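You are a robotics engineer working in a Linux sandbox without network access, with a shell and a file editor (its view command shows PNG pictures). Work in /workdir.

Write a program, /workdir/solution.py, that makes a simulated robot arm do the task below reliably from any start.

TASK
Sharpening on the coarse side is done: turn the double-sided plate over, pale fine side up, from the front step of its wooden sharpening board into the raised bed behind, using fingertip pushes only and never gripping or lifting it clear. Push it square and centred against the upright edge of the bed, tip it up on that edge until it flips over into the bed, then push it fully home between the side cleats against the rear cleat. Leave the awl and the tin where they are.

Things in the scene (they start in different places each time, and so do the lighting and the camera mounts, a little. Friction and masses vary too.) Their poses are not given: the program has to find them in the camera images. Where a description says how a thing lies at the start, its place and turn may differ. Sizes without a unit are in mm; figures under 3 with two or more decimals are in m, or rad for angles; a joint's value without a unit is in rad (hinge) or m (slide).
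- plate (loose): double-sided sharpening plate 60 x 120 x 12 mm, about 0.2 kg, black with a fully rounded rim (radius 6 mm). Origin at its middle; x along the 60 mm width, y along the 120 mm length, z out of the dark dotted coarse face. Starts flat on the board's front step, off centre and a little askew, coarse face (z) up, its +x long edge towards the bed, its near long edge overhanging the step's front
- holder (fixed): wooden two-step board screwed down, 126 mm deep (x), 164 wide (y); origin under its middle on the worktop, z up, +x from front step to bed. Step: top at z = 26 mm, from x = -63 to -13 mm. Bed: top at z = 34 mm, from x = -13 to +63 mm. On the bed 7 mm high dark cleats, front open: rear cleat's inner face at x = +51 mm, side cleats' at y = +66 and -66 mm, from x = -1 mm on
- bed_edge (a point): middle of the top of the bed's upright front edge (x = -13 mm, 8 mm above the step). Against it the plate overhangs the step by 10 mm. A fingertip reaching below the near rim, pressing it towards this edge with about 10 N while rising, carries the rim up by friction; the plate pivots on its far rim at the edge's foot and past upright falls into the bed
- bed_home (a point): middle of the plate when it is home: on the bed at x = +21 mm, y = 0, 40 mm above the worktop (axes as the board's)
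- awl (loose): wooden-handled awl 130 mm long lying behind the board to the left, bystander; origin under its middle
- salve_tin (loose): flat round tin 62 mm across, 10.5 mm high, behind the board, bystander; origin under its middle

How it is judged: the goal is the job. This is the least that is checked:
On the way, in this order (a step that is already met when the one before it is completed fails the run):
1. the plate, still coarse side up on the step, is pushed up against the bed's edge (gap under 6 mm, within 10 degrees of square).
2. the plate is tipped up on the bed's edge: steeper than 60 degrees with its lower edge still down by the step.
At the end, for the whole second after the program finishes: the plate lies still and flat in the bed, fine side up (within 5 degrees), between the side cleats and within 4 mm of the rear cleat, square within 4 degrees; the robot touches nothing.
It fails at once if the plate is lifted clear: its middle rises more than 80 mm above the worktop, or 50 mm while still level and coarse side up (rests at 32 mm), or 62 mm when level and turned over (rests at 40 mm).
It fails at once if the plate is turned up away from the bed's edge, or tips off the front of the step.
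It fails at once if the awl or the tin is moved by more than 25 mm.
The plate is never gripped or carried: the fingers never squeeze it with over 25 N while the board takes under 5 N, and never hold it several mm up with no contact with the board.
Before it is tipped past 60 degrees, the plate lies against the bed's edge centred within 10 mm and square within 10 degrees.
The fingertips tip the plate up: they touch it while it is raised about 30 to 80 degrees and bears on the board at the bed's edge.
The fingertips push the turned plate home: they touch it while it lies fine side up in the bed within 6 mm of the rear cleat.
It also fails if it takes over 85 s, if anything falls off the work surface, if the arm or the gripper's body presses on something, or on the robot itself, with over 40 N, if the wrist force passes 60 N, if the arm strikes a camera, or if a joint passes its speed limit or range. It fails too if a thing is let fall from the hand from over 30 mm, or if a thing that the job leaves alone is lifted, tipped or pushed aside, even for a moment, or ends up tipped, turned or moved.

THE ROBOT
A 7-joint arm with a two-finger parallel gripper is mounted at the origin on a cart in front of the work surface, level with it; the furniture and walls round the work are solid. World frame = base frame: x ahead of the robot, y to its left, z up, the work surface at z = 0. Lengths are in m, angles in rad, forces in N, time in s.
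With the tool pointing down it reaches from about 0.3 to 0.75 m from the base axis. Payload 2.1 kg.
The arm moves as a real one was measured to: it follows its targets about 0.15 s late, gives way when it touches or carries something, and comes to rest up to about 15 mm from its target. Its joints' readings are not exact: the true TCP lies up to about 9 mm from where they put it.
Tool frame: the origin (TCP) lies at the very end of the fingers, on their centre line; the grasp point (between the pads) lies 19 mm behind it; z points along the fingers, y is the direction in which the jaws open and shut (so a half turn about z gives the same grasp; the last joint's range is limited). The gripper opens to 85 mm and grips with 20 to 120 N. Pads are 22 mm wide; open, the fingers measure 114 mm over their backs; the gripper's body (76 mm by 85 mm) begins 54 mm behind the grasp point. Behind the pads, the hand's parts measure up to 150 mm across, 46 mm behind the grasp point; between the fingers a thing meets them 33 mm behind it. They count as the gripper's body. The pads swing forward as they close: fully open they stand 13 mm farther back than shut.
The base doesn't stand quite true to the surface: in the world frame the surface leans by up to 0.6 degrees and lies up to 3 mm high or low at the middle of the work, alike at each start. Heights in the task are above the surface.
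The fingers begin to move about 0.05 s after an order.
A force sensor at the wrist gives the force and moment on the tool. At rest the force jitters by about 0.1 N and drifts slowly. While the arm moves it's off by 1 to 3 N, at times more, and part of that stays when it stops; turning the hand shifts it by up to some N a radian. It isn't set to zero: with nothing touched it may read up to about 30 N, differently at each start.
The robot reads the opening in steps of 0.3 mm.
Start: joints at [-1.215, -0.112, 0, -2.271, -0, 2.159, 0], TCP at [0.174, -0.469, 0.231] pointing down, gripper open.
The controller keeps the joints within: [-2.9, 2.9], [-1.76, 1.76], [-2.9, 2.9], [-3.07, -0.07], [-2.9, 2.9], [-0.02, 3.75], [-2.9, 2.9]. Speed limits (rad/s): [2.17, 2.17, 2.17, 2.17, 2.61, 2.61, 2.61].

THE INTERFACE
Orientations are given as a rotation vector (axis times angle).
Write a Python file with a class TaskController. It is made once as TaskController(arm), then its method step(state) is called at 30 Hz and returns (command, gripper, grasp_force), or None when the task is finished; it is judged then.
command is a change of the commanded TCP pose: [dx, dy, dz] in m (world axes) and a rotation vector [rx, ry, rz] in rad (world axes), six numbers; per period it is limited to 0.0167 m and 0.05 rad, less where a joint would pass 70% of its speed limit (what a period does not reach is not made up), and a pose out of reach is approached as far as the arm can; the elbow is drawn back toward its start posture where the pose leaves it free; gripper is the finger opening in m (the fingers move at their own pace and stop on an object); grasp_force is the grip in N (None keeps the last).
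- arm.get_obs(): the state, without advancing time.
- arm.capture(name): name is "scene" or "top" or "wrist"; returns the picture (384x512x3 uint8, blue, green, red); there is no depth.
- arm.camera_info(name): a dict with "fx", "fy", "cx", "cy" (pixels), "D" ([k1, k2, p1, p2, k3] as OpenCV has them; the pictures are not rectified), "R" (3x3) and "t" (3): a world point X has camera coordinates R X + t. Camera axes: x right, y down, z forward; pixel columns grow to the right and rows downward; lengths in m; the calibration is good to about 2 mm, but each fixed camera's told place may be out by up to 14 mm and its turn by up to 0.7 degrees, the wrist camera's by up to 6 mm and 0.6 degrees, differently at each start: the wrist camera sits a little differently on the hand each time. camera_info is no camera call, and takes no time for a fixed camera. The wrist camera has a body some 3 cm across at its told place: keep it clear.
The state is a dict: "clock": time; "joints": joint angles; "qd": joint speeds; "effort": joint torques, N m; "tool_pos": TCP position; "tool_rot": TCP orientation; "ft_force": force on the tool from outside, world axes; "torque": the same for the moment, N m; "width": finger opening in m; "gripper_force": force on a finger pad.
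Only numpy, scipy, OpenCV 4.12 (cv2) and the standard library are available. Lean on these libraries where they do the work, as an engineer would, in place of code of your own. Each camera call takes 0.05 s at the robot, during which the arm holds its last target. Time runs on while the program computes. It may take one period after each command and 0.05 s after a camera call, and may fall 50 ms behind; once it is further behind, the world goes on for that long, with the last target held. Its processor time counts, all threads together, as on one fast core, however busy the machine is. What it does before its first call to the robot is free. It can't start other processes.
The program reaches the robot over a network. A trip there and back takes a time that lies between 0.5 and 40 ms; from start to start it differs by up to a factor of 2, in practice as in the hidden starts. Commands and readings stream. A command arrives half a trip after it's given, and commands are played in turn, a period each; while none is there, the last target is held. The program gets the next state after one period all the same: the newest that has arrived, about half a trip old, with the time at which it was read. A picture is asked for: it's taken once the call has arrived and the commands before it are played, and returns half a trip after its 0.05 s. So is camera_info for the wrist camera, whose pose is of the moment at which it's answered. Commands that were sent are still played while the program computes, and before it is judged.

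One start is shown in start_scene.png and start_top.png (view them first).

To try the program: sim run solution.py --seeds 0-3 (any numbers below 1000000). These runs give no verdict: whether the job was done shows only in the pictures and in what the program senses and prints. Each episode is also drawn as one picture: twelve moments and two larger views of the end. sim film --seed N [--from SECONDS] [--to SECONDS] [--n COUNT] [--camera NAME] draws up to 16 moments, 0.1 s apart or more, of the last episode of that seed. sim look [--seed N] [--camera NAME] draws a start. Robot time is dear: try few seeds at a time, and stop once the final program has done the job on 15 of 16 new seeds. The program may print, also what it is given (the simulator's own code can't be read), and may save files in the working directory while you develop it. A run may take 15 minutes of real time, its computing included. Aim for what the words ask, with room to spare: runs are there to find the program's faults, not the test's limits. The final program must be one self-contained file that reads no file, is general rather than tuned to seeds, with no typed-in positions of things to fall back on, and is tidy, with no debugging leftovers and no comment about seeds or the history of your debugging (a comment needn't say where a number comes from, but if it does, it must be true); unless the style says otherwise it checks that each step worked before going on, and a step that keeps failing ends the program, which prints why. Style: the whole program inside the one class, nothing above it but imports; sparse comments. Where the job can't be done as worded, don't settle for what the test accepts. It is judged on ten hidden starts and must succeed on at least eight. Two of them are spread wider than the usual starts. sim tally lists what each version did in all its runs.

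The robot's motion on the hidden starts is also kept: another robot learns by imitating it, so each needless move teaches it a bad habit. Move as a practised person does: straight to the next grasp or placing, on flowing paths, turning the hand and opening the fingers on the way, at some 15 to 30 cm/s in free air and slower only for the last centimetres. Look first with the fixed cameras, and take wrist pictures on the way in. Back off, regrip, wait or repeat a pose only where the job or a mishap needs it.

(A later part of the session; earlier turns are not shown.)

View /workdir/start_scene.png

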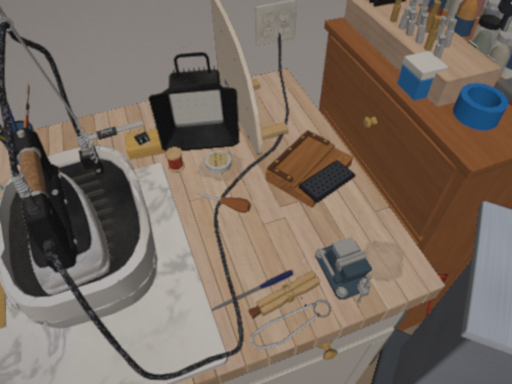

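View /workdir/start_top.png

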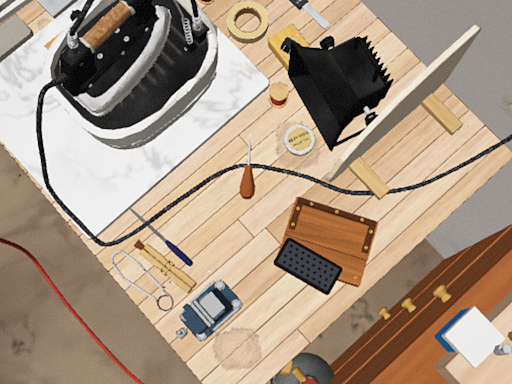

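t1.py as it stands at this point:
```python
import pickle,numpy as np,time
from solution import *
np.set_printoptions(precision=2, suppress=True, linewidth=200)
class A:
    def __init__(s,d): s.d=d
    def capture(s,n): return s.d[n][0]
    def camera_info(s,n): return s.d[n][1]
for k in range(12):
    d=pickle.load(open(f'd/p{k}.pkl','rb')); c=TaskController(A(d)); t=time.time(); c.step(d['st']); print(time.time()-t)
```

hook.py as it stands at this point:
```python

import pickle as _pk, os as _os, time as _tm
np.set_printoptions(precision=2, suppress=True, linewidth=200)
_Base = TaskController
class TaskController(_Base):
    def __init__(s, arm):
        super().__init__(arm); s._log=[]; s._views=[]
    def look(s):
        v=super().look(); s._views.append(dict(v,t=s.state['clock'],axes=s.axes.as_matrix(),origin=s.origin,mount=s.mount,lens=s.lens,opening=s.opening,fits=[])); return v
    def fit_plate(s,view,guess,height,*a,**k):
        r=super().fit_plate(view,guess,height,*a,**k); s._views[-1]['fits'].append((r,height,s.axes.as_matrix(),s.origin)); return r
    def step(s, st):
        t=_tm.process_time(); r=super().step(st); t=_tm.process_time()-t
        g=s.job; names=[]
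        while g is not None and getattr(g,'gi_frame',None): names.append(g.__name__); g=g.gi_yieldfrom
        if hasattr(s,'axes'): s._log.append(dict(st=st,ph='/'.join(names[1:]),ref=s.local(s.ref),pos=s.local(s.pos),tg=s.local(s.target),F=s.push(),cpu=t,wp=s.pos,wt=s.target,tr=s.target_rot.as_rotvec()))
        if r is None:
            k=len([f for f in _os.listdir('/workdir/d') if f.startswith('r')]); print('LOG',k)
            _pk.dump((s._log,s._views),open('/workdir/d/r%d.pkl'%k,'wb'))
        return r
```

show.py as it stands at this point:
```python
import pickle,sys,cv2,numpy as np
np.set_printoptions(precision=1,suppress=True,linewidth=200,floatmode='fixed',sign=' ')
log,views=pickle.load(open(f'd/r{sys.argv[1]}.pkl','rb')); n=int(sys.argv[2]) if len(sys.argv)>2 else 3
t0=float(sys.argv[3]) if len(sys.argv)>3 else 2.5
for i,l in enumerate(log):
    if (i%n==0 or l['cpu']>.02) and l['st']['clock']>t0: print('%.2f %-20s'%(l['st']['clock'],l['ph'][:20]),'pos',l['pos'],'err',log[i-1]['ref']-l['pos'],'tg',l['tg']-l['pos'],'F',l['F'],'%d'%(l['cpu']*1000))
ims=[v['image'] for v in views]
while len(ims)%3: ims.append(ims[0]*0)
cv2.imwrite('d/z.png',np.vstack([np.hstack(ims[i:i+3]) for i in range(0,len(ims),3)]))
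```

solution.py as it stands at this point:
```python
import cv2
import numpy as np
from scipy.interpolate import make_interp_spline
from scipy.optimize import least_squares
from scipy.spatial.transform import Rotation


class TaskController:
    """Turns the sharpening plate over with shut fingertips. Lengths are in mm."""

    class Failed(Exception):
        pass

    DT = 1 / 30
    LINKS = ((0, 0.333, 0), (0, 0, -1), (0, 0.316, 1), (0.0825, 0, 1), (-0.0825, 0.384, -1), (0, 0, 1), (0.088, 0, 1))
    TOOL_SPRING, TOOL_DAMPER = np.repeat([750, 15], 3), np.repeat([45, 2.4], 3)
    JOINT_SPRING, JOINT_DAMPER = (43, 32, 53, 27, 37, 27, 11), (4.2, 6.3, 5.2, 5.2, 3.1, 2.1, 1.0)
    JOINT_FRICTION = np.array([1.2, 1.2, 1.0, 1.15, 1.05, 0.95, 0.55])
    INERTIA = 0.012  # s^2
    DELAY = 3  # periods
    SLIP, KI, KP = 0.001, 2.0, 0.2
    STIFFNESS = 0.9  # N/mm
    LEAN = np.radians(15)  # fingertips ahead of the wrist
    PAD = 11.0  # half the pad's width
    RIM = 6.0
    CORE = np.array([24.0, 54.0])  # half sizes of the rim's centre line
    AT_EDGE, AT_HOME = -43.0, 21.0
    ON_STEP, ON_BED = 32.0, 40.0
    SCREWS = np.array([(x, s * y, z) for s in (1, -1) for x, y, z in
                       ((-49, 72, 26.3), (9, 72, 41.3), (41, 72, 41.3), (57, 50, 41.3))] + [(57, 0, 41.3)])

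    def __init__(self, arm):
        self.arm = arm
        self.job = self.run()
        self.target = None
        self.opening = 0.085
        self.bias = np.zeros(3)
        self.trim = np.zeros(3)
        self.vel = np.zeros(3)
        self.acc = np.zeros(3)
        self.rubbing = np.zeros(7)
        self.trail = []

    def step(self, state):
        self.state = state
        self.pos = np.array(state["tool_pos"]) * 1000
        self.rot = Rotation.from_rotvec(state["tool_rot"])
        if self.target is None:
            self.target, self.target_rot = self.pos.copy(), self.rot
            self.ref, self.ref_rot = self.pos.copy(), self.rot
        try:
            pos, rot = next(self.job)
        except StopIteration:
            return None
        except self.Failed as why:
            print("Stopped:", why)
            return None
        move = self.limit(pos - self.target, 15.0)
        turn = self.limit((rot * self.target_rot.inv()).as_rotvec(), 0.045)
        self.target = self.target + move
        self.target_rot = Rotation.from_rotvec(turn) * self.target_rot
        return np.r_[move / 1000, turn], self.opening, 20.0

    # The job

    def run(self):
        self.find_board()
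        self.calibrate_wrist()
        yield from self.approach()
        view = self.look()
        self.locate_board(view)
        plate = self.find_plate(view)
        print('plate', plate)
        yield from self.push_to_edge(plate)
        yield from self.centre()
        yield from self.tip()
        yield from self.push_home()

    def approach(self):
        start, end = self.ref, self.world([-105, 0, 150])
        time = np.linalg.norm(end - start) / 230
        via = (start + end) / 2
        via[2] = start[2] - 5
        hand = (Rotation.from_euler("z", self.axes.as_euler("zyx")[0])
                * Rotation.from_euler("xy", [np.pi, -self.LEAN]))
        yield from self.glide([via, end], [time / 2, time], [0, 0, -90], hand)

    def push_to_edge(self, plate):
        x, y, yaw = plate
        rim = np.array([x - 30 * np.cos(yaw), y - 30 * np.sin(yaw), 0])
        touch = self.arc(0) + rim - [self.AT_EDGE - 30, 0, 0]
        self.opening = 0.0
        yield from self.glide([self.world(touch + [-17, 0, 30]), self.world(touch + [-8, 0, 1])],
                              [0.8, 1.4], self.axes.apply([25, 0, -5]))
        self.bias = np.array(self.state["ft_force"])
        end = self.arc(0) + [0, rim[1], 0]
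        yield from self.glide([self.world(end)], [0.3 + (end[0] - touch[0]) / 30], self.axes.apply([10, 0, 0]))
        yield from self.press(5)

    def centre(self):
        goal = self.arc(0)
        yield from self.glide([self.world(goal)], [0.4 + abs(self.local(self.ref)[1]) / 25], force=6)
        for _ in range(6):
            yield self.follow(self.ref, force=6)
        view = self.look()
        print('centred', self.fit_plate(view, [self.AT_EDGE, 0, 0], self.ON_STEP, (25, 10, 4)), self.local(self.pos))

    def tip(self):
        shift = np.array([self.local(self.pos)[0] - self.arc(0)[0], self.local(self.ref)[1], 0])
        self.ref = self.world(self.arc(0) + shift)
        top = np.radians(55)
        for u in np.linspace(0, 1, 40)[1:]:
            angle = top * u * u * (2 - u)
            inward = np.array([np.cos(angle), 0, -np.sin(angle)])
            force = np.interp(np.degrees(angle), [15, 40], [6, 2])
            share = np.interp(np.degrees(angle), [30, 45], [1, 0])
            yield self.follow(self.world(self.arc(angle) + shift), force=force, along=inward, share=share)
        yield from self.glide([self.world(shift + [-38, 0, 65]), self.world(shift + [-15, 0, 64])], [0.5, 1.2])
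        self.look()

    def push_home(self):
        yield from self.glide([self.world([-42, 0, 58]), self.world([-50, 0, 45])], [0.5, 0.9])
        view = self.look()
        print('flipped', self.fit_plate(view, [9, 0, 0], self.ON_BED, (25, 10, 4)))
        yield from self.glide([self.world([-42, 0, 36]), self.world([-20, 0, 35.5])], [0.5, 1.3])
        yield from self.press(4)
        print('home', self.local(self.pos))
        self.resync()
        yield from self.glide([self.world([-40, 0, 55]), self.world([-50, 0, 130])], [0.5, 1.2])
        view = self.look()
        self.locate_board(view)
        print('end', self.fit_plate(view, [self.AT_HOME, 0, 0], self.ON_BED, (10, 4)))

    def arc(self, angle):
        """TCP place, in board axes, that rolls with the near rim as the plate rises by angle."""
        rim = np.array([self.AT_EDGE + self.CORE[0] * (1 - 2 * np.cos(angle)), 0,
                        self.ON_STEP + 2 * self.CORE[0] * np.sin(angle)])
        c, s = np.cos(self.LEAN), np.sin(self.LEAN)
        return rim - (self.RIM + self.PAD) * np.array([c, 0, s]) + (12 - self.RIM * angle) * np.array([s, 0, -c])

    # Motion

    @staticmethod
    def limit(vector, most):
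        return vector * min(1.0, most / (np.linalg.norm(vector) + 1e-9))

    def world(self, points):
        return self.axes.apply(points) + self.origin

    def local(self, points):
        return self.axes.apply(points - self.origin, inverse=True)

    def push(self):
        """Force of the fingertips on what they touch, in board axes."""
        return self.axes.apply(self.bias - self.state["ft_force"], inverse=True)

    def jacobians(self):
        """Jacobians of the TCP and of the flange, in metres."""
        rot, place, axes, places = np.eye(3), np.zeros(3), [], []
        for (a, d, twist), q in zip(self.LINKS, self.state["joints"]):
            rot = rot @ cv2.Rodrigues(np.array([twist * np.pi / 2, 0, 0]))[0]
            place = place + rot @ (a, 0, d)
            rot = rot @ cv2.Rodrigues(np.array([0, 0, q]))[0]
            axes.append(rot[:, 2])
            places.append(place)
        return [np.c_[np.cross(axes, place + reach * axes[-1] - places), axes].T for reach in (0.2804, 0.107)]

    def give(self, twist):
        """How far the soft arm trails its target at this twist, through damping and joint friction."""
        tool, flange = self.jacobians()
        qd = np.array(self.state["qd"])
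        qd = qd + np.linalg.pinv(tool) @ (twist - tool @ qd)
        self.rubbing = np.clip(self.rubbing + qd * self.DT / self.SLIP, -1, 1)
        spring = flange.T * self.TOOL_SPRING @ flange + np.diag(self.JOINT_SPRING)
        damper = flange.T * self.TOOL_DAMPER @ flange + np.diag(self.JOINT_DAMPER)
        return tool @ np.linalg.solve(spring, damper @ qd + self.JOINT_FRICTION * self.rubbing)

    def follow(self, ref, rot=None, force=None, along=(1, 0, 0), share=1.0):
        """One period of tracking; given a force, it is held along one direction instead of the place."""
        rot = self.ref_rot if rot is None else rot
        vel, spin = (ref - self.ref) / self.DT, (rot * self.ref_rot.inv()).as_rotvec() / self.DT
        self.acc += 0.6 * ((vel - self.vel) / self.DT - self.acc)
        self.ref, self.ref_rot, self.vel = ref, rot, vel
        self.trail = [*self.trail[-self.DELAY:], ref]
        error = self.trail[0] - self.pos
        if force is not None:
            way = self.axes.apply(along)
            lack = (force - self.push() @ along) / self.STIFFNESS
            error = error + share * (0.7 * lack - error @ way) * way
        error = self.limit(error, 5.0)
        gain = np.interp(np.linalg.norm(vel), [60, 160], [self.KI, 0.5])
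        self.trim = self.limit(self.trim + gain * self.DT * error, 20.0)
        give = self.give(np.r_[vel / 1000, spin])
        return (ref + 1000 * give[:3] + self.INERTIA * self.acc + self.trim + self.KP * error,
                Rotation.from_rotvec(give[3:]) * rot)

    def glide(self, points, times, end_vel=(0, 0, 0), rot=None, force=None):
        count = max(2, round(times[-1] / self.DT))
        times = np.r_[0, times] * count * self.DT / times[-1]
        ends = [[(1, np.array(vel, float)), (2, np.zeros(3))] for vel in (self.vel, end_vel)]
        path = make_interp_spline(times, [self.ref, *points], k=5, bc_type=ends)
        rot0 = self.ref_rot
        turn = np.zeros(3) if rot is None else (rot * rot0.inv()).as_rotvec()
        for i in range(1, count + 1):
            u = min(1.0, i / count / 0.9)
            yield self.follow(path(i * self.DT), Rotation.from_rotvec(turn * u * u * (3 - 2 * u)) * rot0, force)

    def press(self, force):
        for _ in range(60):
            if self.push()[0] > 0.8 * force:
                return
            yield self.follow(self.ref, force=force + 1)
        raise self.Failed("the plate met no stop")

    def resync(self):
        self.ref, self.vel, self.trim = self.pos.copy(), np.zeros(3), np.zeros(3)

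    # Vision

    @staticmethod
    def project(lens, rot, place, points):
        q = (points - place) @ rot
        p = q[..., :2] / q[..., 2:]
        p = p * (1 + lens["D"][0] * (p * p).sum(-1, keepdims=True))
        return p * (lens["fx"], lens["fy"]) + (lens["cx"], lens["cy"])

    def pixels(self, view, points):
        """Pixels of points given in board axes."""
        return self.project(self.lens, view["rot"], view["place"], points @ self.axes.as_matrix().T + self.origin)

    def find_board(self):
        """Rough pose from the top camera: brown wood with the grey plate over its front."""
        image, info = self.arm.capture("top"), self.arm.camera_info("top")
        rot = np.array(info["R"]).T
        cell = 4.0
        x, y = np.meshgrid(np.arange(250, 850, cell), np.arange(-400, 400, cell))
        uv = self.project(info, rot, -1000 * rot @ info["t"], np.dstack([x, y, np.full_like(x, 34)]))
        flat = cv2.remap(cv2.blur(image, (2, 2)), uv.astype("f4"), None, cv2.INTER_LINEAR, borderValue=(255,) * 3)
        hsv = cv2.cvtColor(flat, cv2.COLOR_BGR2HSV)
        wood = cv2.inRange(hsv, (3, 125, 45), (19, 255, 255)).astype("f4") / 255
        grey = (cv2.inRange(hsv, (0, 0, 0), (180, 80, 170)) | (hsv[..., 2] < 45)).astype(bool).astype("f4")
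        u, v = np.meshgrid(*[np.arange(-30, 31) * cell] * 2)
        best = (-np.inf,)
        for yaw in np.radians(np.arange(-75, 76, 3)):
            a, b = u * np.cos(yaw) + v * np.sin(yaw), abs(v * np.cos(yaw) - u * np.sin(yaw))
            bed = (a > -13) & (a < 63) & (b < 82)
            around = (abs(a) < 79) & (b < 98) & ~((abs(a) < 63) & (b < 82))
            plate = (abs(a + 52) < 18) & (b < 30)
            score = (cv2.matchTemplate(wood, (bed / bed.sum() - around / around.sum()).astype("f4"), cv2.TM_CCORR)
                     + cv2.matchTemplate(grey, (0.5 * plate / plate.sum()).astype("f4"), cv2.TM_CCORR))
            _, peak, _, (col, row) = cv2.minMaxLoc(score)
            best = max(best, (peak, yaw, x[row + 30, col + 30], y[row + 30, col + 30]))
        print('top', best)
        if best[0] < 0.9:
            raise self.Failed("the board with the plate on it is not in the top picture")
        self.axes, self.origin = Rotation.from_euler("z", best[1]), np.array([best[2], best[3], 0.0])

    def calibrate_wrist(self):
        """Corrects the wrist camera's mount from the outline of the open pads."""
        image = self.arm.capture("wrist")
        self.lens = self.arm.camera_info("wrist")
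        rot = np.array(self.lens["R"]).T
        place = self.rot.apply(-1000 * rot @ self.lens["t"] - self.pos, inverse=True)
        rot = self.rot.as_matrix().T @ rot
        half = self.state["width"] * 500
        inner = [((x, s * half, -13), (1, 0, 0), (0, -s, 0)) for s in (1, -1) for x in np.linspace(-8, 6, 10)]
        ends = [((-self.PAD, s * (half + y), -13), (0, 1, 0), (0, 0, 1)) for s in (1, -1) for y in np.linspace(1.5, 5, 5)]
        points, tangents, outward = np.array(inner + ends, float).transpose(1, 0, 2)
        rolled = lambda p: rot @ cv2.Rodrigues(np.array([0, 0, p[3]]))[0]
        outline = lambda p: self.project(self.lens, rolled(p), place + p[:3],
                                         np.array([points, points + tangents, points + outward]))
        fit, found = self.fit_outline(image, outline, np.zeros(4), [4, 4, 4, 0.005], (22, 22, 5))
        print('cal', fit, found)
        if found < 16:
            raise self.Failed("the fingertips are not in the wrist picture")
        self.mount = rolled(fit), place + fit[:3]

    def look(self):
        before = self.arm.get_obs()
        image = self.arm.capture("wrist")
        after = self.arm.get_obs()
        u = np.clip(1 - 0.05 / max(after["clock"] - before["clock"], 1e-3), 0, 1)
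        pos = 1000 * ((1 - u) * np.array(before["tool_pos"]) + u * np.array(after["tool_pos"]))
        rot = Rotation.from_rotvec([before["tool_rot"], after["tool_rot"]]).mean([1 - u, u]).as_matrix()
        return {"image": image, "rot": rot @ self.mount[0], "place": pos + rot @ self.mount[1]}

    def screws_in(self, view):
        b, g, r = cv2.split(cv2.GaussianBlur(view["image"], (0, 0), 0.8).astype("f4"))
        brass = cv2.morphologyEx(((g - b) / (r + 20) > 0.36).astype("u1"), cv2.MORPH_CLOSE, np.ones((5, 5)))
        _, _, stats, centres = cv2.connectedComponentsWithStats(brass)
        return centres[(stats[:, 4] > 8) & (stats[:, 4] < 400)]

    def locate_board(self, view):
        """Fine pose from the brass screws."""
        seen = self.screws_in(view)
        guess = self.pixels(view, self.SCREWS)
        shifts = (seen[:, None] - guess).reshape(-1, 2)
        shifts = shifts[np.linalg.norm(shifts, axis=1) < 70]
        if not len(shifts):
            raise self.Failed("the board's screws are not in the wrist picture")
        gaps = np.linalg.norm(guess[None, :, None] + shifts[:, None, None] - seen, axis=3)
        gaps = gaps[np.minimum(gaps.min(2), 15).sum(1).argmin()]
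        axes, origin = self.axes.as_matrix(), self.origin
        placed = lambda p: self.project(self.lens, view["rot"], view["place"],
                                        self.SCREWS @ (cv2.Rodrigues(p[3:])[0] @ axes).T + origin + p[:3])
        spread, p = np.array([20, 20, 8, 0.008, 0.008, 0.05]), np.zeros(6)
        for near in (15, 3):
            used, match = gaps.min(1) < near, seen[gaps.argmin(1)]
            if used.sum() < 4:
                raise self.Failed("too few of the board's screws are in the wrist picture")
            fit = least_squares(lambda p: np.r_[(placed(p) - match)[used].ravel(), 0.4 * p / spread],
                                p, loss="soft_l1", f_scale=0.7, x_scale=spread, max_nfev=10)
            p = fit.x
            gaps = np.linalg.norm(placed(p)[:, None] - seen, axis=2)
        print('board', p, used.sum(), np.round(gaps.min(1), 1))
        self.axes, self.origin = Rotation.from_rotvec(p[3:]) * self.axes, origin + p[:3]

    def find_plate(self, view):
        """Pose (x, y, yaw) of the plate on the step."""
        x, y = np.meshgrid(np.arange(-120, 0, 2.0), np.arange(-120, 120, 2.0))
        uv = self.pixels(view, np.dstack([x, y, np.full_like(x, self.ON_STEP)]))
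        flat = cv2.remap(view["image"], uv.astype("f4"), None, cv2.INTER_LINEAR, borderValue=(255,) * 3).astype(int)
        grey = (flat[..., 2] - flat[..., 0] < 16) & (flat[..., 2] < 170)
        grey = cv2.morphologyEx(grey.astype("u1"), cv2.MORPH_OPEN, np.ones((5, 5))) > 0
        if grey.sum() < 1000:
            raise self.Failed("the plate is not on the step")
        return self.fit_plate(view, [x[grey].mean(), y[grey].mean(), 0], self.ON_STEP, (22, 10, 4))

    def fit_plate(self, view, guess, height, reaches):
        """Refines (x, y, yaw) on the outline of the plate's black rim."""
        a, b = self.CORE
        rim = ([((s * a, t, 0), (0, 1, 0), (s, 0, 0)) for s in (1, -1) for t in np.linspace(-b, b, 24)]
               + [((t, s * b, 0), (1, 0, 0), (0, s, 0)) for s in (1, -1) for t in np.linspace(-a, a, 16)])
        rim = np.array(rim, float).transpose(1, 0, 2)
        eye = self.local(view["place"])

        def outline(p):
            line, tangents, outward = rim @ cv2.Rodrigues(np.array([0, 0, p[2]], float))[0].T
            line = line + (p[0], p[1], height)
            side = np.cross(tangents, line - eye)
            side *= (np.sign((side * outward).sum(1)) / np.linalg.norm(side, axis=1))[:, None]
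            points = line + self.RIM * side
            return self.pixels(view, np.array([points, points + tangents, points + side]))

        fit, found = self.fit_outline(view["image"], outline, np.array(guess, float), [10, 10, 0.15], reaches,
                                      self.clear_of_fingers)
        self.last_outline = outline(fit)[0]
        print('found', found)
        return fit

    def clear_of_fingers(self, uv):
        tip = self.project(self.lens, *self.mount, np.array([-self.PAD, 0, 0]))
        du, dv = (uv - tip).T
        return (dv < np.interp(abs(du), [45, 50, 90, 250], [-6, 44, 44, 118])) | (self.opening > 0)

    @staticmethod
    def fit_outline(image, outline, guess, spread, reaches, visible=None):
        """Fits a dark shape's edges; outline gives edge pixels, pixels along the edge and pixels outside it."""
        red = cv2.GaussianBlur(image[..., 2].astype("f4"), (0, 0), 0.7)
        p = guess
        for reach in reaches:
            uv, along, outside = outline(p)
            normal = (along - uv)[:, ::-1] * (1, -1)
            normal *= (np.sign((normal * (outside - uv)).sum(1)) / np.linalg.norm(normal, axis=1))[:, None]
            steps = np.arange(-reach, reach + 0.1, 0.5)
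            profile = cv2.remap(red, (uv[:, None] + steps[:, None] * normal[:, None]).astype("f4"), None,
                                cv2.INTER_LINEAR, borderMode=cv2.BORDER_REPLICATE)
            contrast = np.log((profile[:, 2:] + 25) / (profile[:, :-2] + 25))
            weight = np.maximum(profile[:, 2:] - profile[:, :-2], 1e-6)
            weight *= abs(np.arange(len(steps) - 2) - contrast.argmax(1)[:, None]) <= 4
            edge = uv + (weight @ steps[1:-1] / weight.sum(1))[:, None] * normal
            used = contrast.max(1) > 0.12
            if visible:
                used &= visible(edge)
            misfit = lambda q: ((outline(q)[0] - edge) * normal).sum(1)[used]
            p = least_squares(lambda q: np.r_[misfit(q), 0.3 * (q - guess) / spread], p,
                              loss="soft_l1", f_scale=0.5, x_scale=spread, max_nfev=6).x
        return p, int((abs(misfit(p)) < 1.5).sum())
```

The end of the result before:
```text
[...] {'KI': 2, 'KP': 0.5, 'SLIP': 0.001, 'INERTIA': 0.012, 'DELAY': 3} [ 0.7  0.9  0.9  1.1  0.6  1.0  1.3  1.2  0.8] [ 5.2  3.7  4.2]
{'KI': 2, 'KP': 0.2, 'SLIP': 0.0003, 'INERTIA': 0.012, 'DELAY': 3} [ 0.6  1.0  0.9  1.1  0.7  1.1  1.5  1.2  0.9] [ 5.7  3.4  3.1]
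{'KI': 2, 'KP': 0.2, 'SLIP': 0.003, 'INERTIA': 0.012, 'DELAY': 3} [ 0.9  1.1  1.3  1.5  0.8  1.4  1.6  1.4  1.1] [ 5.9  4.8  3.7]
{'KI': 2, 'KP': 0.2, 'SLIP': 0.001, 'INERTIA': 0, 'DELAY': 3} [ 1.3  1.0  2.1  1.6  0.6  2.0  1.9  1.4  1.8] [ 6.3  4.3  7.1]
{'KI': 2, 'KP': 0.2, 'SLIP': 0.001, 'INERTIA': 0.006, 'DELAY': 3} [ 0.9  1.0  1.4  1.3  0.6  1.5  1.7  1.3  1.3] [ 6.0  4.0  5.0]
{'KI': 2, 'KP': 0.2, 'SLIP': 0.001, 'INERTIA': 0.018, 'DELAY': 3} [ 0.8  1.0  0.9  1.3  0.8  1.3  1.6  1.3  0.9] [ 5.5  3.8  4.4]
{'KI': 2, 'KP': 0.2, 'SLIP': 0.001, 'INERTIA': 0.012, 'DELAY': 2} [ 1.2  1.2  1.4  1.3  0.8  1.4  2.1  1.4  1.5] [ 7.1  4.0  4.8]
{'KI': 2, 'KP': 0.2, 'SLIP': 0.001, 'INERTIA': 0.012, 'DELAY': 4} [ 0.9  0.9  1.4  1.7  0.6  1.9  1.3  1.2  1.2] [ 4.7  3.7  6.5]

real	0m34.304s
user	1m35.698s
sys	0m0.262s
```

```bash
cd /workdir; cat > solution.py <<'E'
import cv2
import numpy as np
from scipy.interpolate import make_interp_spline
from scipy.optimize import least_squares
from scipy.spatial.transform import Rotation


class TaskController:
    """Turns the sharpening plate over with shut fingertips. Lengths are in mm unless noted."""

    class Failed(Exception):
        pass

    DT = 1 / 30
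    TRIES = 3

    # Arm model, SI units
    LINKS = ((0, 0.333, 0), (0, 0, -1), (0, 0.316, 1), (0.0825, 0, 1), (-0.0825, 0.384, -1), (0, 0, 1), (0.088, 0, 1))
    TOOL_SPRING, TOOL_DAMPER = np.repeat([750, 15], 3), np.repeat([45, 2.4], 3)
    JOINT_SPRING, JOINT_DAMPER = (43, 32, 53, 27, 37, 27, 11), (4.2, 6.3, 5.2, 5.2, 3.1, 2.1, 1.0)
    JOINT_FRICTION = np.array([1.2, 1.2, 1.0, 1.15, 1.05, 0.95, 0.55])
    MASS_PER_SPRING = 0.013
    DELAY = 3  # periods

    # Fingers, plate and board
    LEAN = np.radians(15)  # fingertips ahead of the wrist
    PAD = 11.0  # half the pad's width
    RIM = 6.0
    CORE = np.array([24.0, 54.0])  # half sizes of the rim's centre line
    AT_EDGE, AT_HOME = -43.0, 21.0
    ON_STEP, ON_BED = 32.0, 40.0
    SCREWS = np.array([(x, s * y, z) for s in (1, -1) for x, y, z in
                       ((-49, 72, 26.3), (9, 72, 41.3), (41, 72, 41.3), (57, 50, 41.3))] + [(57, 0, 41.3)])

    def __init__(self, arm):
        self.arm = arm
        self.job = self.run()
        self.target = None
        self.opening = 0.085
        self.vel, self.acc, self.trim, self.load = np.zeros((4, 3))
        self.rubbing = np.zeros(7)
        self.trail, self.forces = [], []

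    def step(self, state):
        self.state = state
        self.pos = np.array(state["tool_pos"]) * 1000
        self.rot = Rotation.from_rotvec(state["tool_rot"])
        self.forces = [*self.forces[-3:], state["ft_force"]]
        if self.target is None:
            self.target = self.ref = self.pos
            self.target_rot = self.ref_rot = self.rot
            self.tare()
        try:
            pos, rot = next(self.job)
        except StopIteration:
            return None
        except self.Failed as why:
            print("Stopped:", why)
            return None
        move = self.limit(pos - self.target, 15.0)
        turn = self.limit((rot * self.target_rot.inv()).as_rotvec(), 0.045)
        self.target = self.target + move
        self.target_rot = Rotation.from_rotvec(turn) * self.target_rot
        return np.r_[move / 1000, turn], self.opening, 20.0

    # The job

    def run(self):
        self.find_board()
        self.calibrate_wrist()
        yield from self.approach()
        for attempt in range(self.TRIES):
            try:
                view = self.look()
                yield self.coast()
                self.locate_board(view)
                yield self.coast()
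                plate = self.plate_in_bed(view)
                if plate is None:
                    force = 6 + 2 * attempt
                    yield from self.push_to_edge(self.plate_on_step(view), force)
                    plate = yield from self.tip_over(force)
                yield from self.push_home(plate)
                return
            except self.Failed as why:
                print(f"Try {attempt + 1}: {why}")
                yield from self.back_off()
        raise self.Failed(f"the job failed {self.TRIES} times")

    def approach(self):
        start, end = self.ref, self.world([-100, 0, 150])
        time = 0.5 + np.linalg.norm(end - start) / 260
        ahead = self.axes[:, 0]
        hand = Rotation.from_euler("xyz", [np.pi, -self.LEAN, np.arctan2(ahead[1], ahead[0])])
        via = start + (end - start) * (0.52, 0.52, 0.1)
        yield from self.glide([via, end], [time / 2, time], [0, 0, -80], hand)

    def push_to_edge(self, plate, force):
        """Squares the plate on the bed's edge, then slides it along the edge by the pads' friction."""
        x, y, yaw = plate
        half = self.CORE[0] + self.RIM
        seated = self.arc(0) + [0, y - half * np.sin(yaw), 0]
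        touch = seated + [x - self.AT_EDGE + half * (1 - np.cos(yaw)), 0, 0]
        self.opening = 0.0
        yield from self.glide(self.world([touch + [-16, 0, 24], touch + [-7, 0, 0]]), [0.8, 1.35], [30, 0, 0])
        self.tare()
        yield from self.push_to_stop(seated, force)
        off = seated[1]
        for _ in range(self.TRIES):
            yield from self.slide(-off, force)
            off = self.fit_plate(self.look(), [self.AT_EDGE, 0, 0], self.ON_STEP, [0.5, 10, 0.01], (22, 8, 4), 6)[1]
            if abs(off) < 3:
                return
        raise self.Failed(f"the plate stays {off:.0f} mm off centre")

    def tip_over(self, force):
        """Carries the near rim up its arc, pressing towards the pivot, then nudges it past upright."""
        shift = (self.local(self.ref) - self.arc(0)) * (1, 1, 0)
        for u in np.linspace(0, 1, 38)[1:]:
            degrees = 55 * u * u * (2 - u)
            angle = np.radians(degrees)
            inward = np.array([np.cos(angle), 0, -np.sin(angle)])
            press = force * np.interp(degrees, [12, 45], [1, 0])
            yield self.follow(self.world(self.arc(angle) + shift), force=press * inward)
        yield from self.glide([self.world(shift + [-15, 0, 64])], [1.2])
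        view = self.look()
        self.locate_board(view)
        plate = self.plate_in_bed(view)
        if plate is None:
            raise self.Failed("the plate did not flip into the bed")
        return plate

    def push_home(self, plate):
        x, y, yaw = plate
        half = self.CORE[0] + self.RIM
        seated = np.array([self.AT_HOME - half - self.PAD * np.cos(self.LEAN), y - half * np.sin(yaw), self.ON_BED - 4])
        touch = seated + [x - self.AT_HOME, 0, 0]
        high = max(0, self.local(self.ref)[2] - 65) / 200
        yield from self.glide(self.world([touch + [-9, 0, 15], touch + [-6, 0, 0]]), [0.65 + high, 1.15 + high], [25, 0, 0])
        self.tare()
        yield from self.push_to_stop(seated, 5)
        if abs(y) > 5:
            yield from self.slide(-y, 5)
        here = self.local(self.ref)
        yield from self.glide(self.world([here + [-9, 0, 5], here + [-14, 0, 80]]), [0.55, 1.4])
        view = self.look()
        self.locate_board(view)
        plate = self.plate_in_bed(view)
        if plate is None or plate[0] < self.AT_HOME - 2.5 or abs(plate[1]) > 6.5 or abs(plate[2]) > 0.045:
            raise self.Failed("the plate is not home")

    def push_to_stop(self, seated, force):
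        yield from self.glide([self.world(seated)], [0.15 + (seated[0] - self.local(self.ref)[0]) / 28], [12, 0, 0])
        for _ in range(60):
            yield self.follow(self.ref, force=(force, 0, 0))
            beyond = self.local(self.pos)[0] - seated[0]
            if beyond > 7:
                raise self.Failed("the fingertips missed the plate's rim")
            if self.push()[0] > 0.6 * force and beyond > -3.5:
                return
        raise self.Failed("the plate did not reach its stop")

    def slide(self, way, force):
        goal = self.ref + self.axes[:, 1] * way
        yield from self.glide([goal], [0.5 + abs(way) / 35], force=(force, 0, 0))
        for _ in range(20):
            yield self.follow(goal, force=(force, 0, 0))
            if abs((goal - self.pos) @ self.axes[:, 1]) < 1:
                return

    def back_off(self):
        self.ref, self.trail = self.pos, []
        self.vel, self.acc, self.trim = np.zeros((3, 3))
        here = self.local(self.pos)
        yield from self.glide(self.world([here + [-14, 0, 12], [-70, 0, 170]]), [0.7, 2.0], guarded=False)

    def arc(self, angle):
        """TCP place, in board axes, that rolls with the near rim as the plate rises by angle."""
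        rim = np.array([self.AT_EDGE + self.CORE[0] * (1 - 2 * np.cos(angle)), 0,
                        self.ON_STEP + 2 * self.CORE[0] * np.sin(angle)])
        c, s = np.cos(self.LEAN), np.sin(self.LEAN)
        return rim - (self.RIM + self.PAD) * np.array([c, 0, s]) + (12 - self.RIM * angle) * np.array([s, 0, -c])

    # Motion

    @staticmethod
    def limit(vector, most):
        return vector * min(1.0, most / (np.linalg.norm(vector) + 1e-9))

    def world(self, points):
        return np.asarray(points) @ self.axes.T + self.origin

    def local(self, points):
        return (points - self.origin) @ self.axes

    def tare(self):
        self.bias = np.mean(self.forces, axis=0)

    def push(self):
        """Force of the fingertips on what they touch, in board axes."""
        return (self.bias - self.state["ft_force"]) @ self.axes

    def jacobians(self):
        """Jacobians of the TCP and of the flange, in metres."""
        rot, place, axes, places = np.eye(3), np.zeros(3), [], []
        for (a, d, twist), q in zip(self.LINKS, self.state["joints"]):
            rot = rot @ cv2.Rodrigues(np.array([twist * np.pi / 2, 0, 0]))[0]
            place = place + rot @ (a, 0, d)
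            rot = rot @ cv2.Rodrigues(np.array([0, 0, q]))[0]
            axes.append(rot[:, 2])
            places.append(place)
        return [np.c_[np.cross(axes, place + reach * axes[-1] - places), axes].T for reach in (0.2804, 0.107)]

    def give(self, twist):
        """How far the soft arm trails its target, through damping, joint friction and the load."""
        tool, flange = self.jacobians()
        qd = np.array(self.state["qd"])
        qd = qd + np.linalg.pinv(tool) @ (twist - tool @ qd)
        self.rubbing = np.clip(self.rubbing + qd * self.DT / 0.001, -1, 1)
        spring = flange.T * self.TOOL_SPRING @ flange + np.diag(self.JOINT_SPRING)
        damper = flange.T * self.TOOL_DAMPER @ flange + np.diag(self.JOINT_DAMPER)
        return tool @ np.linalg.solve(spring, damper @ qd + self.JOINT_FRICTION * self.rubbing + self.load @ tool[:3])

    def follow(self, ref, rot=None, force=(0, 0, 0), guarded=True):
        """One period of tracking; along a given force (board axes) that force is held instead of the place."""
        if guarded and np.linalg.norm(self.push()) > 20:
            raise self.Failed("the hand met an unexpected force")
        rot = self.ref_rot if rot is None else rot
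        vel, spin = (ref - self.ref) / self.DT, (rot * self.ref_rot.inv()).as_rotvec() / self.DT
        self.acc = self.acc + 0.6 * (self.limit((vel - self.vel) / self.DT, 700) - self.acc)
        self.load = self.load + 0.4 * (self.axes @ force - self.load)
        self.ref, self.ref_rot, self.vel = ref, rot, vel
        self.trail = [*self.trail[-self.DELAY:], (ref, self.load)]
        due, load = self.trail[0]
        error = due - self.pos
        size = np.linalg.norm(force)
        if size:
            way = self.axes @ force / size
            lack = (load - self.axes @ self.push()) @ way
            error = error + min(1, size / 3) * (lack - error @ way) * way
        error = self.limit(error, 5.0)
        gain = np.interp(np.linalg.norm(vel), [60, 160], [2.0, 0.5])
        self.trim = self.limit(self.trim + gain * self.DT * error, 12.0)
        give = self.give(np.r_[vel / 1000, spin])
        return (ref + 1000 * give[:3] + self.MASS_PER_SPRING * self.acc + self.trim + 0.3 * error,
                Rotation.from_rotvec(give[3:]) * rot)

    def coast(self):
        return self.follow(self.ref + self.vel * self.DT)

    def glide(self, points, times, end_vel=(0, 0, 0), rot=None, **options):
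        """Smooth path through world points, ending at a velocity given in board axes."""
        count = max(2, round(times[-1] / self.DT))
        times = np.r_[0, times] * count * self.DT / times[-1]
        ends = [[(1, vel), (2, np.zeros(3))] for vel in (self.vel, self.axes @ end_vel)]
        path = make_interp_spline(times, [self.ref, *points], k=5, bc_type=ends)
        start = self.ref_rot
        turn = np.zeros(3) if rot is None else (rot * start.inv()).as_rotvec()
        for i in range(1, count + 1):
            u = min(1.0, i / count / 0.9)
            yield self.follow(path(i * self.DT), Rotation.from_rotvec(turn * u * u * (3 - 2 * u)) * start, **options)

    # Vision

    @staticmethod
    def project(lens, rot, place, points):
        q = (points - place) @ rot
        p = q[..., :2] / q[..., 2:]
        p = p * (1 + lens["D"][0] * (p * p).sum(-1, keepdims=True))
        return p * (lens["fx"], lens["fy"]) + (lens["cx"], lens["cy"])

    def pixels(self, view, points):
        """Wrist picture pixels of points given in board axes."""
        return self.project(self.lens, view["rot"], view["place"], self.world(points))

    def find_board(self):
        """Rough pose from the top camera: brown wood with the grey plate over its front."""
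        image, info = self.arm.capture("top"), self.arm.camera_info("top")
        rot = np.array(info["R"]).T
        cell = 4.0
        x, y = np.meshgrid(np.arange(250, 850, cell), np.arange(-400, 400, cell))
        uv = self.project(info, rot, -1000 * rot @ info["t"], np.dstack([x, y, np.full_like(x, 34)]))
        flat = cv2.remap(cv2.blur(image, (2, 2)), uv.astype("f4"), None, cv2.INTER_LINEAR, borderValue=(255,) * 3)
        hsv = cv2.cvtColor(flat, cv2.COLOR_BGR2HSV)
        wood = cv2.inRange(hsv, (3, 125, 45), (19, 255, 255)).astype("f4") / 255
        grey = (cv2.inRange(hsv, (0, 0, 0), (180, 80, 170)) | (hsv[..., 2] < 45)).astype(bool).astype("f4")
        u, v = np.meshgrid(*[np.arange(-30, 31) * cell] * 2)
        best = (-np.inf,)
        for yaw in np.radians(np.arange(-75, 76, 3)):
            a, b = u * np.cos(yaw) + v * np.sin(yaw), abs(v * np.cos(yaw) - u * np.sin(yaw))
            bed = (a > -13) & (a < 63) & (b < 82)
            around = (abs(a) < 79) & (b < 98) & ~((abs(a) < 63) & (b < 82))
            plate = (abs(a + 52) < 18) & (b < 30)
            score = (cv2.matchTemplate(wood, (bed / bed.sum() - around / around.sum()).astype("f4"), cv2.TM_CCORR)
                     + cv2.matchTemplate(grey, (0.5 * plate / plate.sum()).astype("f4"), cv2.TM_CCORR))
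            _, peak, _, (col, row) = cv2.minMaxLoc(score)
            best = max(best, (peak, yaw, x[row + 30, col + 30], y[row + 30, col + 30]))
        if best[0] < 0.9:
            raise self.Failed("the board with the plate on it is not in the top picture")
        self.axes, self.origin = Rotation.from_euler("z", best[1]).as_matrix(), np.array([best[2], best[3], 0.0])

    def calibrate_wrist(self):
        """Corrects the wrist camera's mount from the outline of the open pads."""
        image = self.arm.capture("wrist")
        self.lens = self.arm.camera_info("wrist")
        rot = np.array(self.lens["R"]).T
        place = self.rot.apply(-1000 * rot @ self.lens["t"] - self.pos, inverse=True)
        rot = self.rot.as_matrix().T @ rot
        half = self.state["width"] * 500
        inner = [((x, s * half, -13), (1, 0, 0), (0, -s, 0)) for s in (1, -1) for x in np.linspace(-8, 6, 10)]
        ends = [((-self.PAD, s * (half + y), -13), (0, 1, 0), (0, 0, 1)) for s in (1, -1) for y in np.linspace(1.5, 5, 5)]
        points, tangents, outward = np.array(inner + ends, float).transpose(1, 0, 2)

        def mount(p):
            return rot @ cv2.Rodrigues(np.array([0, 0, p[3]]))[0], place + p[:3]

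        def outline(p):
            return self.project(self.lens, *mount(p), np.array([points, points + tangents, points + outward]))

        fit, found = self.fit_outline(image, outline, np.zeros(4), [4, 4, 4, 0.005], (22, 22, 8, 4))
        if found < 16:
            raise self.Failed("the fingertips are not in the wrist picture")
        self.mount = mount(fit)

    def look(self):
        """A wrist picture with the camera's pose at the start of the 0.05 s that it takes."""
        before = self.arm.get_obs()
        image = self.arm.capture("wrist")
        after = self.arm.get_obs()
        u = np.clip(1 - 0.05 / max(after["clock"] - before["clock"], 1e-3), 0, 1)
        pos = 1000 * ((1 - u) * np.array(before["tool_pos"]) + u * np.array(after["tool_pos"]))
        rot = Rotation.from_rotvec([before["tool_rot"], after["tool_rot"]]).mean([1 - u, u]).as_matrix()
        return {"image": image, "rot": rot @ self.mount[0], "place": pos + rot @ self.mount[1], "shut": not self.opening}

    def locate_board(self, view):
        """Fine pose from the brass screws."""
        b, g, r = cv2.split(cv2.GaussianBlur(view["image"], (0, 0), 0.8).astype("f4"))
        brass = cv2.morphologyEx(((g - b) / (r + 20) > 0.36).astype("u1"), cv2.MORPH_CLOSE, np.ones((5, 5)))
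        _, _, stats, centres = cv2.connectedComponentsWithStats(brass)
        seen = centres[(stats[:, 4] > 8) & (stats[:, 4] < 400)]
        guess = self.pixels(view, self.SCREWS)
        shifts = (seen[:, None] - guess).reshape(-1, 2)
        shifts = shifts[np.linalg.norm(shifts, axis=1) < 70]
        if not len(shifts):
            raise self.Failed("the board's screws are not in the wrist picture")
        gaps = np.linalg.norm(guess[None, :, None] + shifts[:, None, None] - seen, axis=3)
        gaps = gaps[np.minimum(gaps.min(2), 15).sum(1).argmin()]
        ahead = self.axes[:, 0]
        level = Rotation.from_euler("z", np.arctan2(ahead[1], ahead[0])).as_matrix()

        def placed(p):
            screws = self.SCREWS @ (cv2.Rodrigues(p[3:])[0] @ level).T + self.origin + p[:3]
            return self.project(self.lens, view["rot"], view["place"], screws)

        spread, p = np.array([20, 20, 8, 0.008, 0.008, 0.05]), np.zeros(6)
        for near in (15, 3):
            used, match = gaps.min(1) < near, seen[gaps.argmin(1)]
            if used.sum() < 3:
                raise self.Failed("too few of the board's screws are in the wrist picture")
            p = self.refine(lambda q: (placed(q) - match)[used].ravel(), p, np.zeros(6), spread)
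            gaps = np.linalg.norm(placed(p)[:, None] - seen, axis=2)
        self.axes, self.origin = cv2.Rodrigues(p[3:])[0] @ level, self.origin + p[:3]

    def flatten(self, view, xs, ys, height):
        """The picture resampled at 2 mm on a level plane over the board: x, y, blue and red."""
        x, y = np.meshgrid(np.arange(*xs, 2.0), np.arange(*ys, 2.0))
        uv = self.pixels(view, np.dstack([x, y, np.full_like(x, height)]))
        flat = cv2.remap(view["image"], uv.astype("f4"), None, cv2.INTER_LINEAR, borderValue=(0, 0, 128)).astype(int)
        return x, y, flat[..., 0], flat[..., 2]

    @staticmethod
    def largest_patch(mask):
        mask = cv2.morphologyEx(mask.astype("u1"), cv2.MORPH_OPEN, np.ones((5, 5)))
        count, labels, stats, _ = cv2.connectedComponentsWithStats(mask)
        return labels == (1 + stats[1:, 4].argmax() if count > 1 else -1)

    def plate_on_step(self, view):
        x, y, blue, red = self.flatten(view, (-120, -6), (-120, 120), self.ON_STEP)
        grey = self.largest_patch((red - blue < 18) & (red < 170))
        if grey.sum() < 1000:
            raise self.Failed("the plate is not on the step")
        return self.fit_plate(view, [x[grey].mean(), y[grey].mean(), 0], self.ON_STEP, [10, 10, 0.15], (22, 10, 4), 40)

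    def plate_in_bed(self, view):
        """Pose of the plate if it lies in the bed with its pale side up, else None."""
        x, y, blue, red = self.flatten(view, (-45, 51), (-72, 72), self.ON_BED + self.RIM)
        wood = blue < 0.55 * red
        pale = self.largest_patch(~wood & (blue > 0.65 * np.percentile(red[wood], 80))) if wood.any() else wood
        if (pale & (x > -13)).sum() < 250:
            return None
        guess = [np.percentile(x[pale], 3) + self.CORE[0] - 1, (y[pale].min() + y[pale].max()) / 2, 0]
        return self.fit_plate(view, guess, self.ON_BED, [10, 10, 0.15], (14, 8, 4), 25)

    def fit_plate(self, view, guess, height, spread, reaches, needed):
        """Refines the plate's pose (x, y, yaw) on the outline of its black rim."""
        a, b = self.CORE
        rim = [((s * a, t, 0), (s, 0, 0)) for s in (1, -1) for t in np.linspace(-b, b, 24)]
        rim += [((t, s * b, 0), (0, s, 0)) for s in (1, -1) for t in np.linspace(-a, a, 16)]
        rim += [((-a, s * b, 0), (-np.cos(t), s * np.sin(t), 0)) for s in (1, -1) for t in np.linspace(0.4, 1.4, 8)]
        rim = np.array(rim, float).transpose(1, 0, 2)
        eye = self.local(view["place"])

        def outline(p):
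            line, outward = rim @ cv2.Rodrigues(np.array([0, 0, p[2]], float))[0].T
            line = line + (p[0], p[1], height)
            tangents = np.cross((0, 0, 1), outward)
            side = np.cross(line - eye, tangents)
            side /= np.linalg.norm(side, axis=1)[:, None]
            points = line + self.RIM * side
            return self.pixels(view, np.array([points, points + tangents, points + side]))

        def clear_of_fingers(uv):
            du, dv = (uv - self.project(self.lens, *self.mount, np.array([-self.PAD, 0, 0]))).T
            return dv < np.interp(abs(du), [45, 50, 90, 250], [-6, 46, 50, 122])

        fit, found = self.fit_outline(view["image"], outline, np.array(guess, float), spread, reaches,
                                      clear_of_fingers if view["shut"] else None)
        if found < needed:
            raise self.Failed("the plate's rim is not where it should be in the wrist picture")
        return fit

    def fit_outline(self, image, outline, guess, spread, reaches, visible=None):
        """Fits a dark shape's edges; outline gives edge pixels, pixels along the edge and pixels outside it."""
        red = cv2.GaussianBlur(image[..., 2].astype("f4"), (0, 0), 0.7)
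        p = guess
        for reach in reaches:
            uv, along, outside = outline(p)
            normal = (along - uv)[:, ::-1] * (1, -1)
            normal *= (np.sign((normal * (outside - uv)).sum(1)) / np.linalg.norm(normal, axis=1))[:, None]
            steps = np.arange(-reach, reach + 0.1, 0.5)
            profile = cv2.remap(red, (uv[:, None] + steps[:, None] * normal[:, None]).astype("f4"), None,
                                cv2.INTER_LINEAR, borderMode=cv2.BORDER_REPLICATE)
            contrast = np.log((profile[:, 2:] + 25) / (profile[:, :-2] + 25))
            weight = np.maximum(profile[:, 2:] - profile[:, :-2], 1e-6)
            weight *= abs(np.arange(len(steps) - 2) - contrast.argmax(1)[:, None]) <= 4
            edge = uv + (weight @ steps[1:-1] / weight.sum(1))[:, None] * normal
            used = contrast.max(1) > 0.12
            if visible:
                used &= visible(edge)

            def misfit(q):
                return ((outline(q)[0] - edge) * normal).sum(1)[used]

            p = self.refine(misfit, p, guess, np.array(spread, float))
        return p, int((abs(misfit(p)) < 2).sum())

    @staticmethod
    def refine(misfit, start, prior, spread):
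        """One robust, linearised fit of pixel errors, with a weak pull towards the prior."""
        base = misfit(start)
        slope = np.array([(misfit(start + 0.01 * step) - base) / 0.01 for step in np.diag(spread)]).T
        slope, base = np.r_[slope, 0.4 * np.eye(len(start))], np.r_[base, 0.4 * (start - prior) / spread]
        fit = least_squares(lambda d: base + slope @ d, np.zeros(len(start)), lambda d: slope.copy(),
                            loss="soft_l1", f_scale=0.6, ftol=1e-4, max_nfev=25)
        return start + fit.x * spread
E
cat > hook.py <<'E'

import pickle as _pk, os as _os, time as _tm
np.set_printoptions(precision=2, suppress=True, linewidth=200)
_Base = TaskController
class TaskController(_Base):
    def __init__(s, arm):
        super().__init__(arm); s._log=[]; s._views=[]
    def look(s):
        v=super().look(); s._views.append(dict(v,t=s.state['clock'],axes=s.axes,origin=s.origin,mount=s.mount,lens=s.lens,fits=[])); return v
    def fit_outline(s,im,outline,*a,**k):
        r=super().fit_outline(im,outline,*a,**k)
        if s._views: s._views[-1]['fits'].append(outline(r[0])[0])
        print(' %.1f fit'%s.state['clock'],r[0]*([1,1,57.3] if len(r[0])==3 else [1,1,1,57.3]),r[1]); return r
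    def locate_board(s,v):
        o=s.origin; super().locate_board(v); s._views[-1]['fits'].append(s.pixels(v,s.SCREWS)); print(' board moved',(s.origin-o)@s.axes,s.origin,np.degrees(Rotation.from_matrix(s.axes).as_rotvec()))
    def push_to_stop(s,seated,f):
        yield from super().push_to_stop(seated,f); print(' stop',s.local(s.pos)-seated,s.push())
    def step(s, st):
        t=_tm.process_time(); r=super().step(st); t=_tm.process_time()-t
        g=s.job; names=[]
        while g is not None and getattr(g,'gi_frame',None): names.append(g.__name__); g=g.gi_yieldfrom
        if s.trail: s._log.append(dict(st=st,ph='/'.join(names[1:]),ref=s.local(s.trail[0][0]),pos=s.local(s.pos),tg=s.local(s.target),F=s.push(),cpu=t,wp=s.pos,wt=s.target,tr=s.target_rot.as_rotvec()))
        if r is None:
            k=len([f for f in _os.listdir('/workdir/d') if f.startswith('r')]); print('LOG',k)
            _pk.dump((s._log,s._views),open('/workdir/d/r%d.pkl'%k,'wb'))
        return r
E
sed -i "s/log\[i-1\]\['ref'\]/l['ref']/; s/^ims=.*/ims=[v['image'].copy() for v in views]\nfor im,v in zip(ims,views):\n    for f in v['fits']:\n        for p in f: cv2.circle(im,tuple(int(round(x)) for x in p),1,(0,255,0),-1)/" show.py
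cat > t2.py <<'E'
import pickle,numpy as np,time,cv2
exec(open('solution.py').read()+open('hook.py').read())
log,views=pickle.load(open('d/r0.pkl','rb'))
c=TaskController(None); c.state={'clock':0}
for i,v in enumerate(views):
    v['shut']=not v['opening']; v['fits']=[]; c._views.append(v); c.lens=v['lens'];c.mount=v['mount'];c.axes=v['axes'];c.origin=v['origin']; t=time.time()
    try:
        if i!=1: c.locate_board(v); print(time.time()-t); print(c.plate_in_bed(v))
        if i==0: c.plate_on_step(v)
        if i==1: c.fit_plate(v,[c.AT_EDGE, 0, 0], c.ON_STEP, [0.5, 10, 0.01], (22, 8, 4), 6)
    except c.Failed as e: print(e)
    print(i,time.time()-t)
pickle.dump(([],views),open('d/tmp.pkl','wb'))
E
python3 t1.py | tail -2; python3 t2.py; cp d/tmp.pkl d/rx.pkl; python3 show.py x; rm d/rx.pkl
```

View /workdir/d/z.png

```text
0.12908077239990234
0.1295785903930664
 board moved [0.88 3.68 0.53] [564.03 -56.79   0.47] [ -1.34  -0.8  -18.97]
0.027510643005371094
None
 0.0 fit [-52.97  23.62  -2.17] 96
0 0.05317878723144531
 0.0 fit [-41.81  -1.3   -0.23] 15
1 0.02331829071044922
 board moved [ 1.13 -0.21 -2.63] [565.19 -57.37  -2.12] [ -0.44  -2.98 -18.04]
0.028139829635620117
 0.0 fit [-4.87  2.21  0.15] 73
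[-4.87  2.21  0.  ]
2 0.051262617111206055
too few of the board's screws are in the wrist picture
3 0.009344339370727539
 board moved [ 0.8  -0.83 -1.41] [564.58 -57.83  -0.93] [ -0.53  -1.36 -18.2 ]
0.024918794631958008
 0.0 fit [-27.7    6.26   0.15] 56
[-27.7    6.26   0.  ]
4 0.04981827735900879
```

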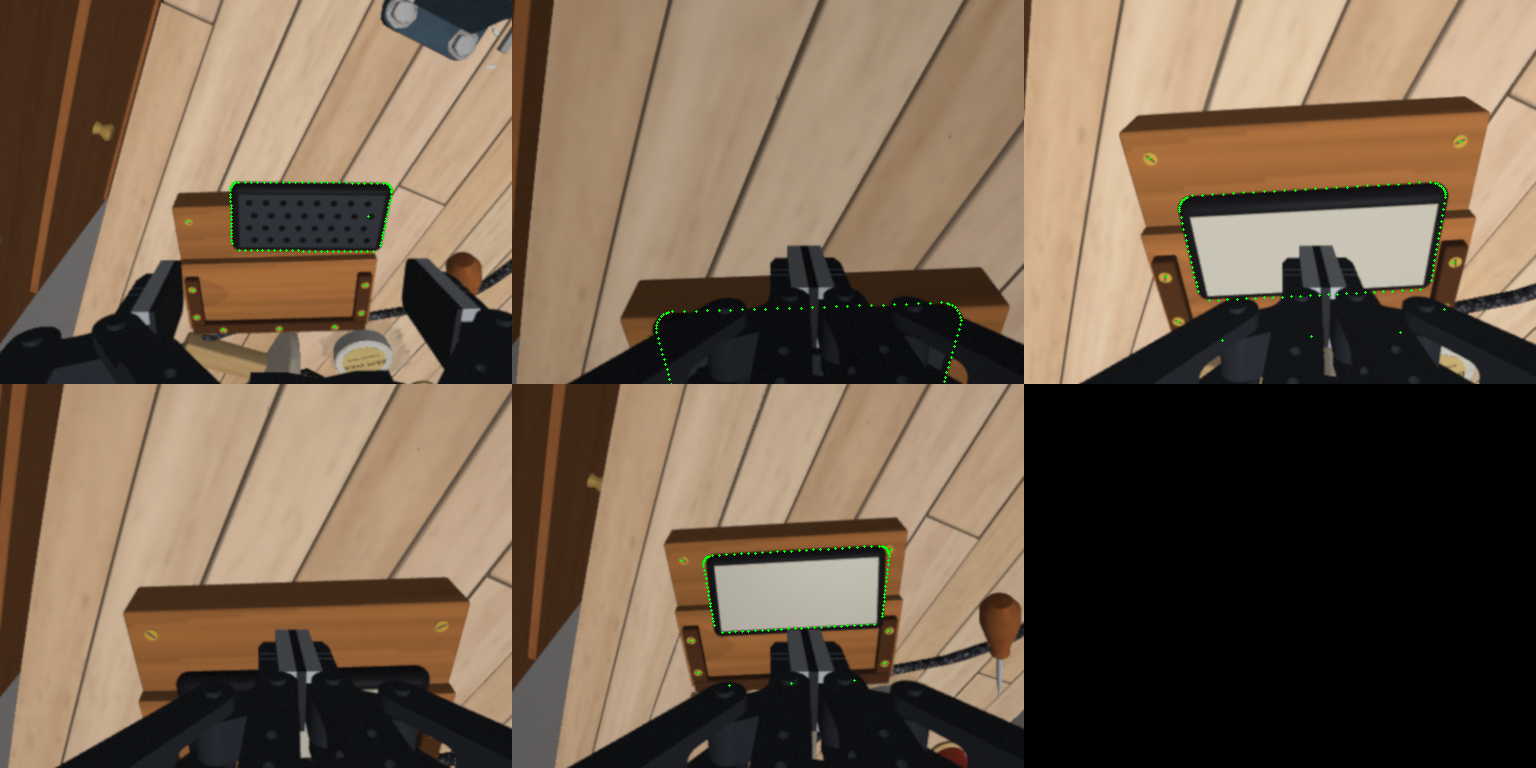

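```bash
cd /workdir; cat > ba.py <<'E'
import pickle,numpy as np,cv2,sys
exec(open('solution.py').read())
np.set_printoptions(precision=2, suppress=True, linewidth=200)
V=[]
for k in sys.argv[1:]: V+=pickle.load(open(f'd/r{k}.pkl','rb'))[1]
v0=pickle.load(open('d/r0.pkl','rb'))[1][-1]
for im,c_,a,b,d in pickle.load(open('d/e1.pkl','rb'))[1][1:]:
    Rm=Rotation.from_rotvec(b['tool_rot']).as_matrix(); V.append(dict(v0,image=im,rot=Rm@v0['mount'][0],place=b['tool_pos']*1000+Rm@v0['mount'][1]))
c=TaskController(None); O=[]
for v in V:
    c.lens=v['lens'];c.axes=v['axes'];c.origin=v['origin']
    try: c.locate_board(v)
    except c.Failed: continue
    b, g, r = cv2.split(cv2.GaussianBlur(v["image"], (0, 0), 0.8).astype("f4"))
    brass = cv2.morphologyEx(((g - b) / (r + 20) > 0.36).astype("u1"), cv2.MORPH_CLOSE, np.ones((5, 5)))
    _, _, st, ce = cv2.connectedComponentsWithStats(brass); seen=ce[(st[:,4]>8)&(st[:,4]<400)]
    G=np.linalg.norm(c.pixels(v,c.SCREWS)[:,None]-seen,axis=2); u=G.min(1)<4
    O.append((v,c.axes,c.origin,u,seen[G.argmin(1)]))
def S(p): return np.array([(x,s*y,z) for s in (1,-1) for x,y,z in ((p[0],p[1],26.3),(p[2],72,41.3),(p[3],72,41.3),(57,p[4],41.3))]+[(57,0,41.3)])
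def f(p):
    o=[]
    for (v,A,t,u,m),q in zip(O,p[5:].reshape(-1,6)):
        o.append((c.project(c.lens,v['rot'],v['place'],S(p)@(cv2.Rodrigues(q[3:]/100)[0]@A).T+t+q[:3])-m)[u].ravel())
    return np.concatenate(o)
r=least_squares(f,np.r_[-49,72,9,41,50,np.zeros(6*len(O))],loss='soft_l1',f_scale=.3); print(r.x[:5],np.median(abs(r.fun)))
for (v,A,t,u,m),q in zip(O,r.x[5:].reshape(-1,6)): print(u.sum(),t+q[:3],np.degrees(cv2.Rodrigues(cv2.Rodrigues(q[3:]/100)[0]@A)[0].ravel()),v['place'])
E
python3 ba.py 0
```

```text
[-49.88  70.08   8.09  39.96  49.96] 0.06425265866882057
8 [564.15 -57.13   0.78] [ -0.79  -0.62 -18.36] [362.25   4.84 270.55]
5 [563.82 -56.91  -0.57] [ -0.55  -0.95 -18.19] [448.08 -25.61 177.16]
6 [564.42 -57.84   0.18] [ -0.66  -0.9  -18.31] [404.53  -7.66 248.01]
8 [563.37 -59.3    2.02] [ -0.74  -0.37 -18.46] [371.93  -1.25 327.32]
6 [563.09 -57.44   1.84] [ -1.03  -0.27 -18.69] [391.99  -8.54 266.8 ]
5 [564.51 -58.08   0.66] [ -0.74  -0.8  -18.35] [392.07  -8.52 267.31]
4 [569.24 -50.87  -4.74] [ -0.66  -0.85 -18.31] [407.97  24.91 242.94]
4 [566.29 -57.66  -0.14] [ -0.79  -1.61 -17.66] [439.37  58.87 206.69]
7 [563.54 -58.3   -0.64] [ -0.68  -0.87 -18.29] [471.21 -36.26 197.07]
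4 [562.97 -56.96  -1.33] [ -0.61  -1.45 -17.46] [470.29 -35.71 154.26]
```

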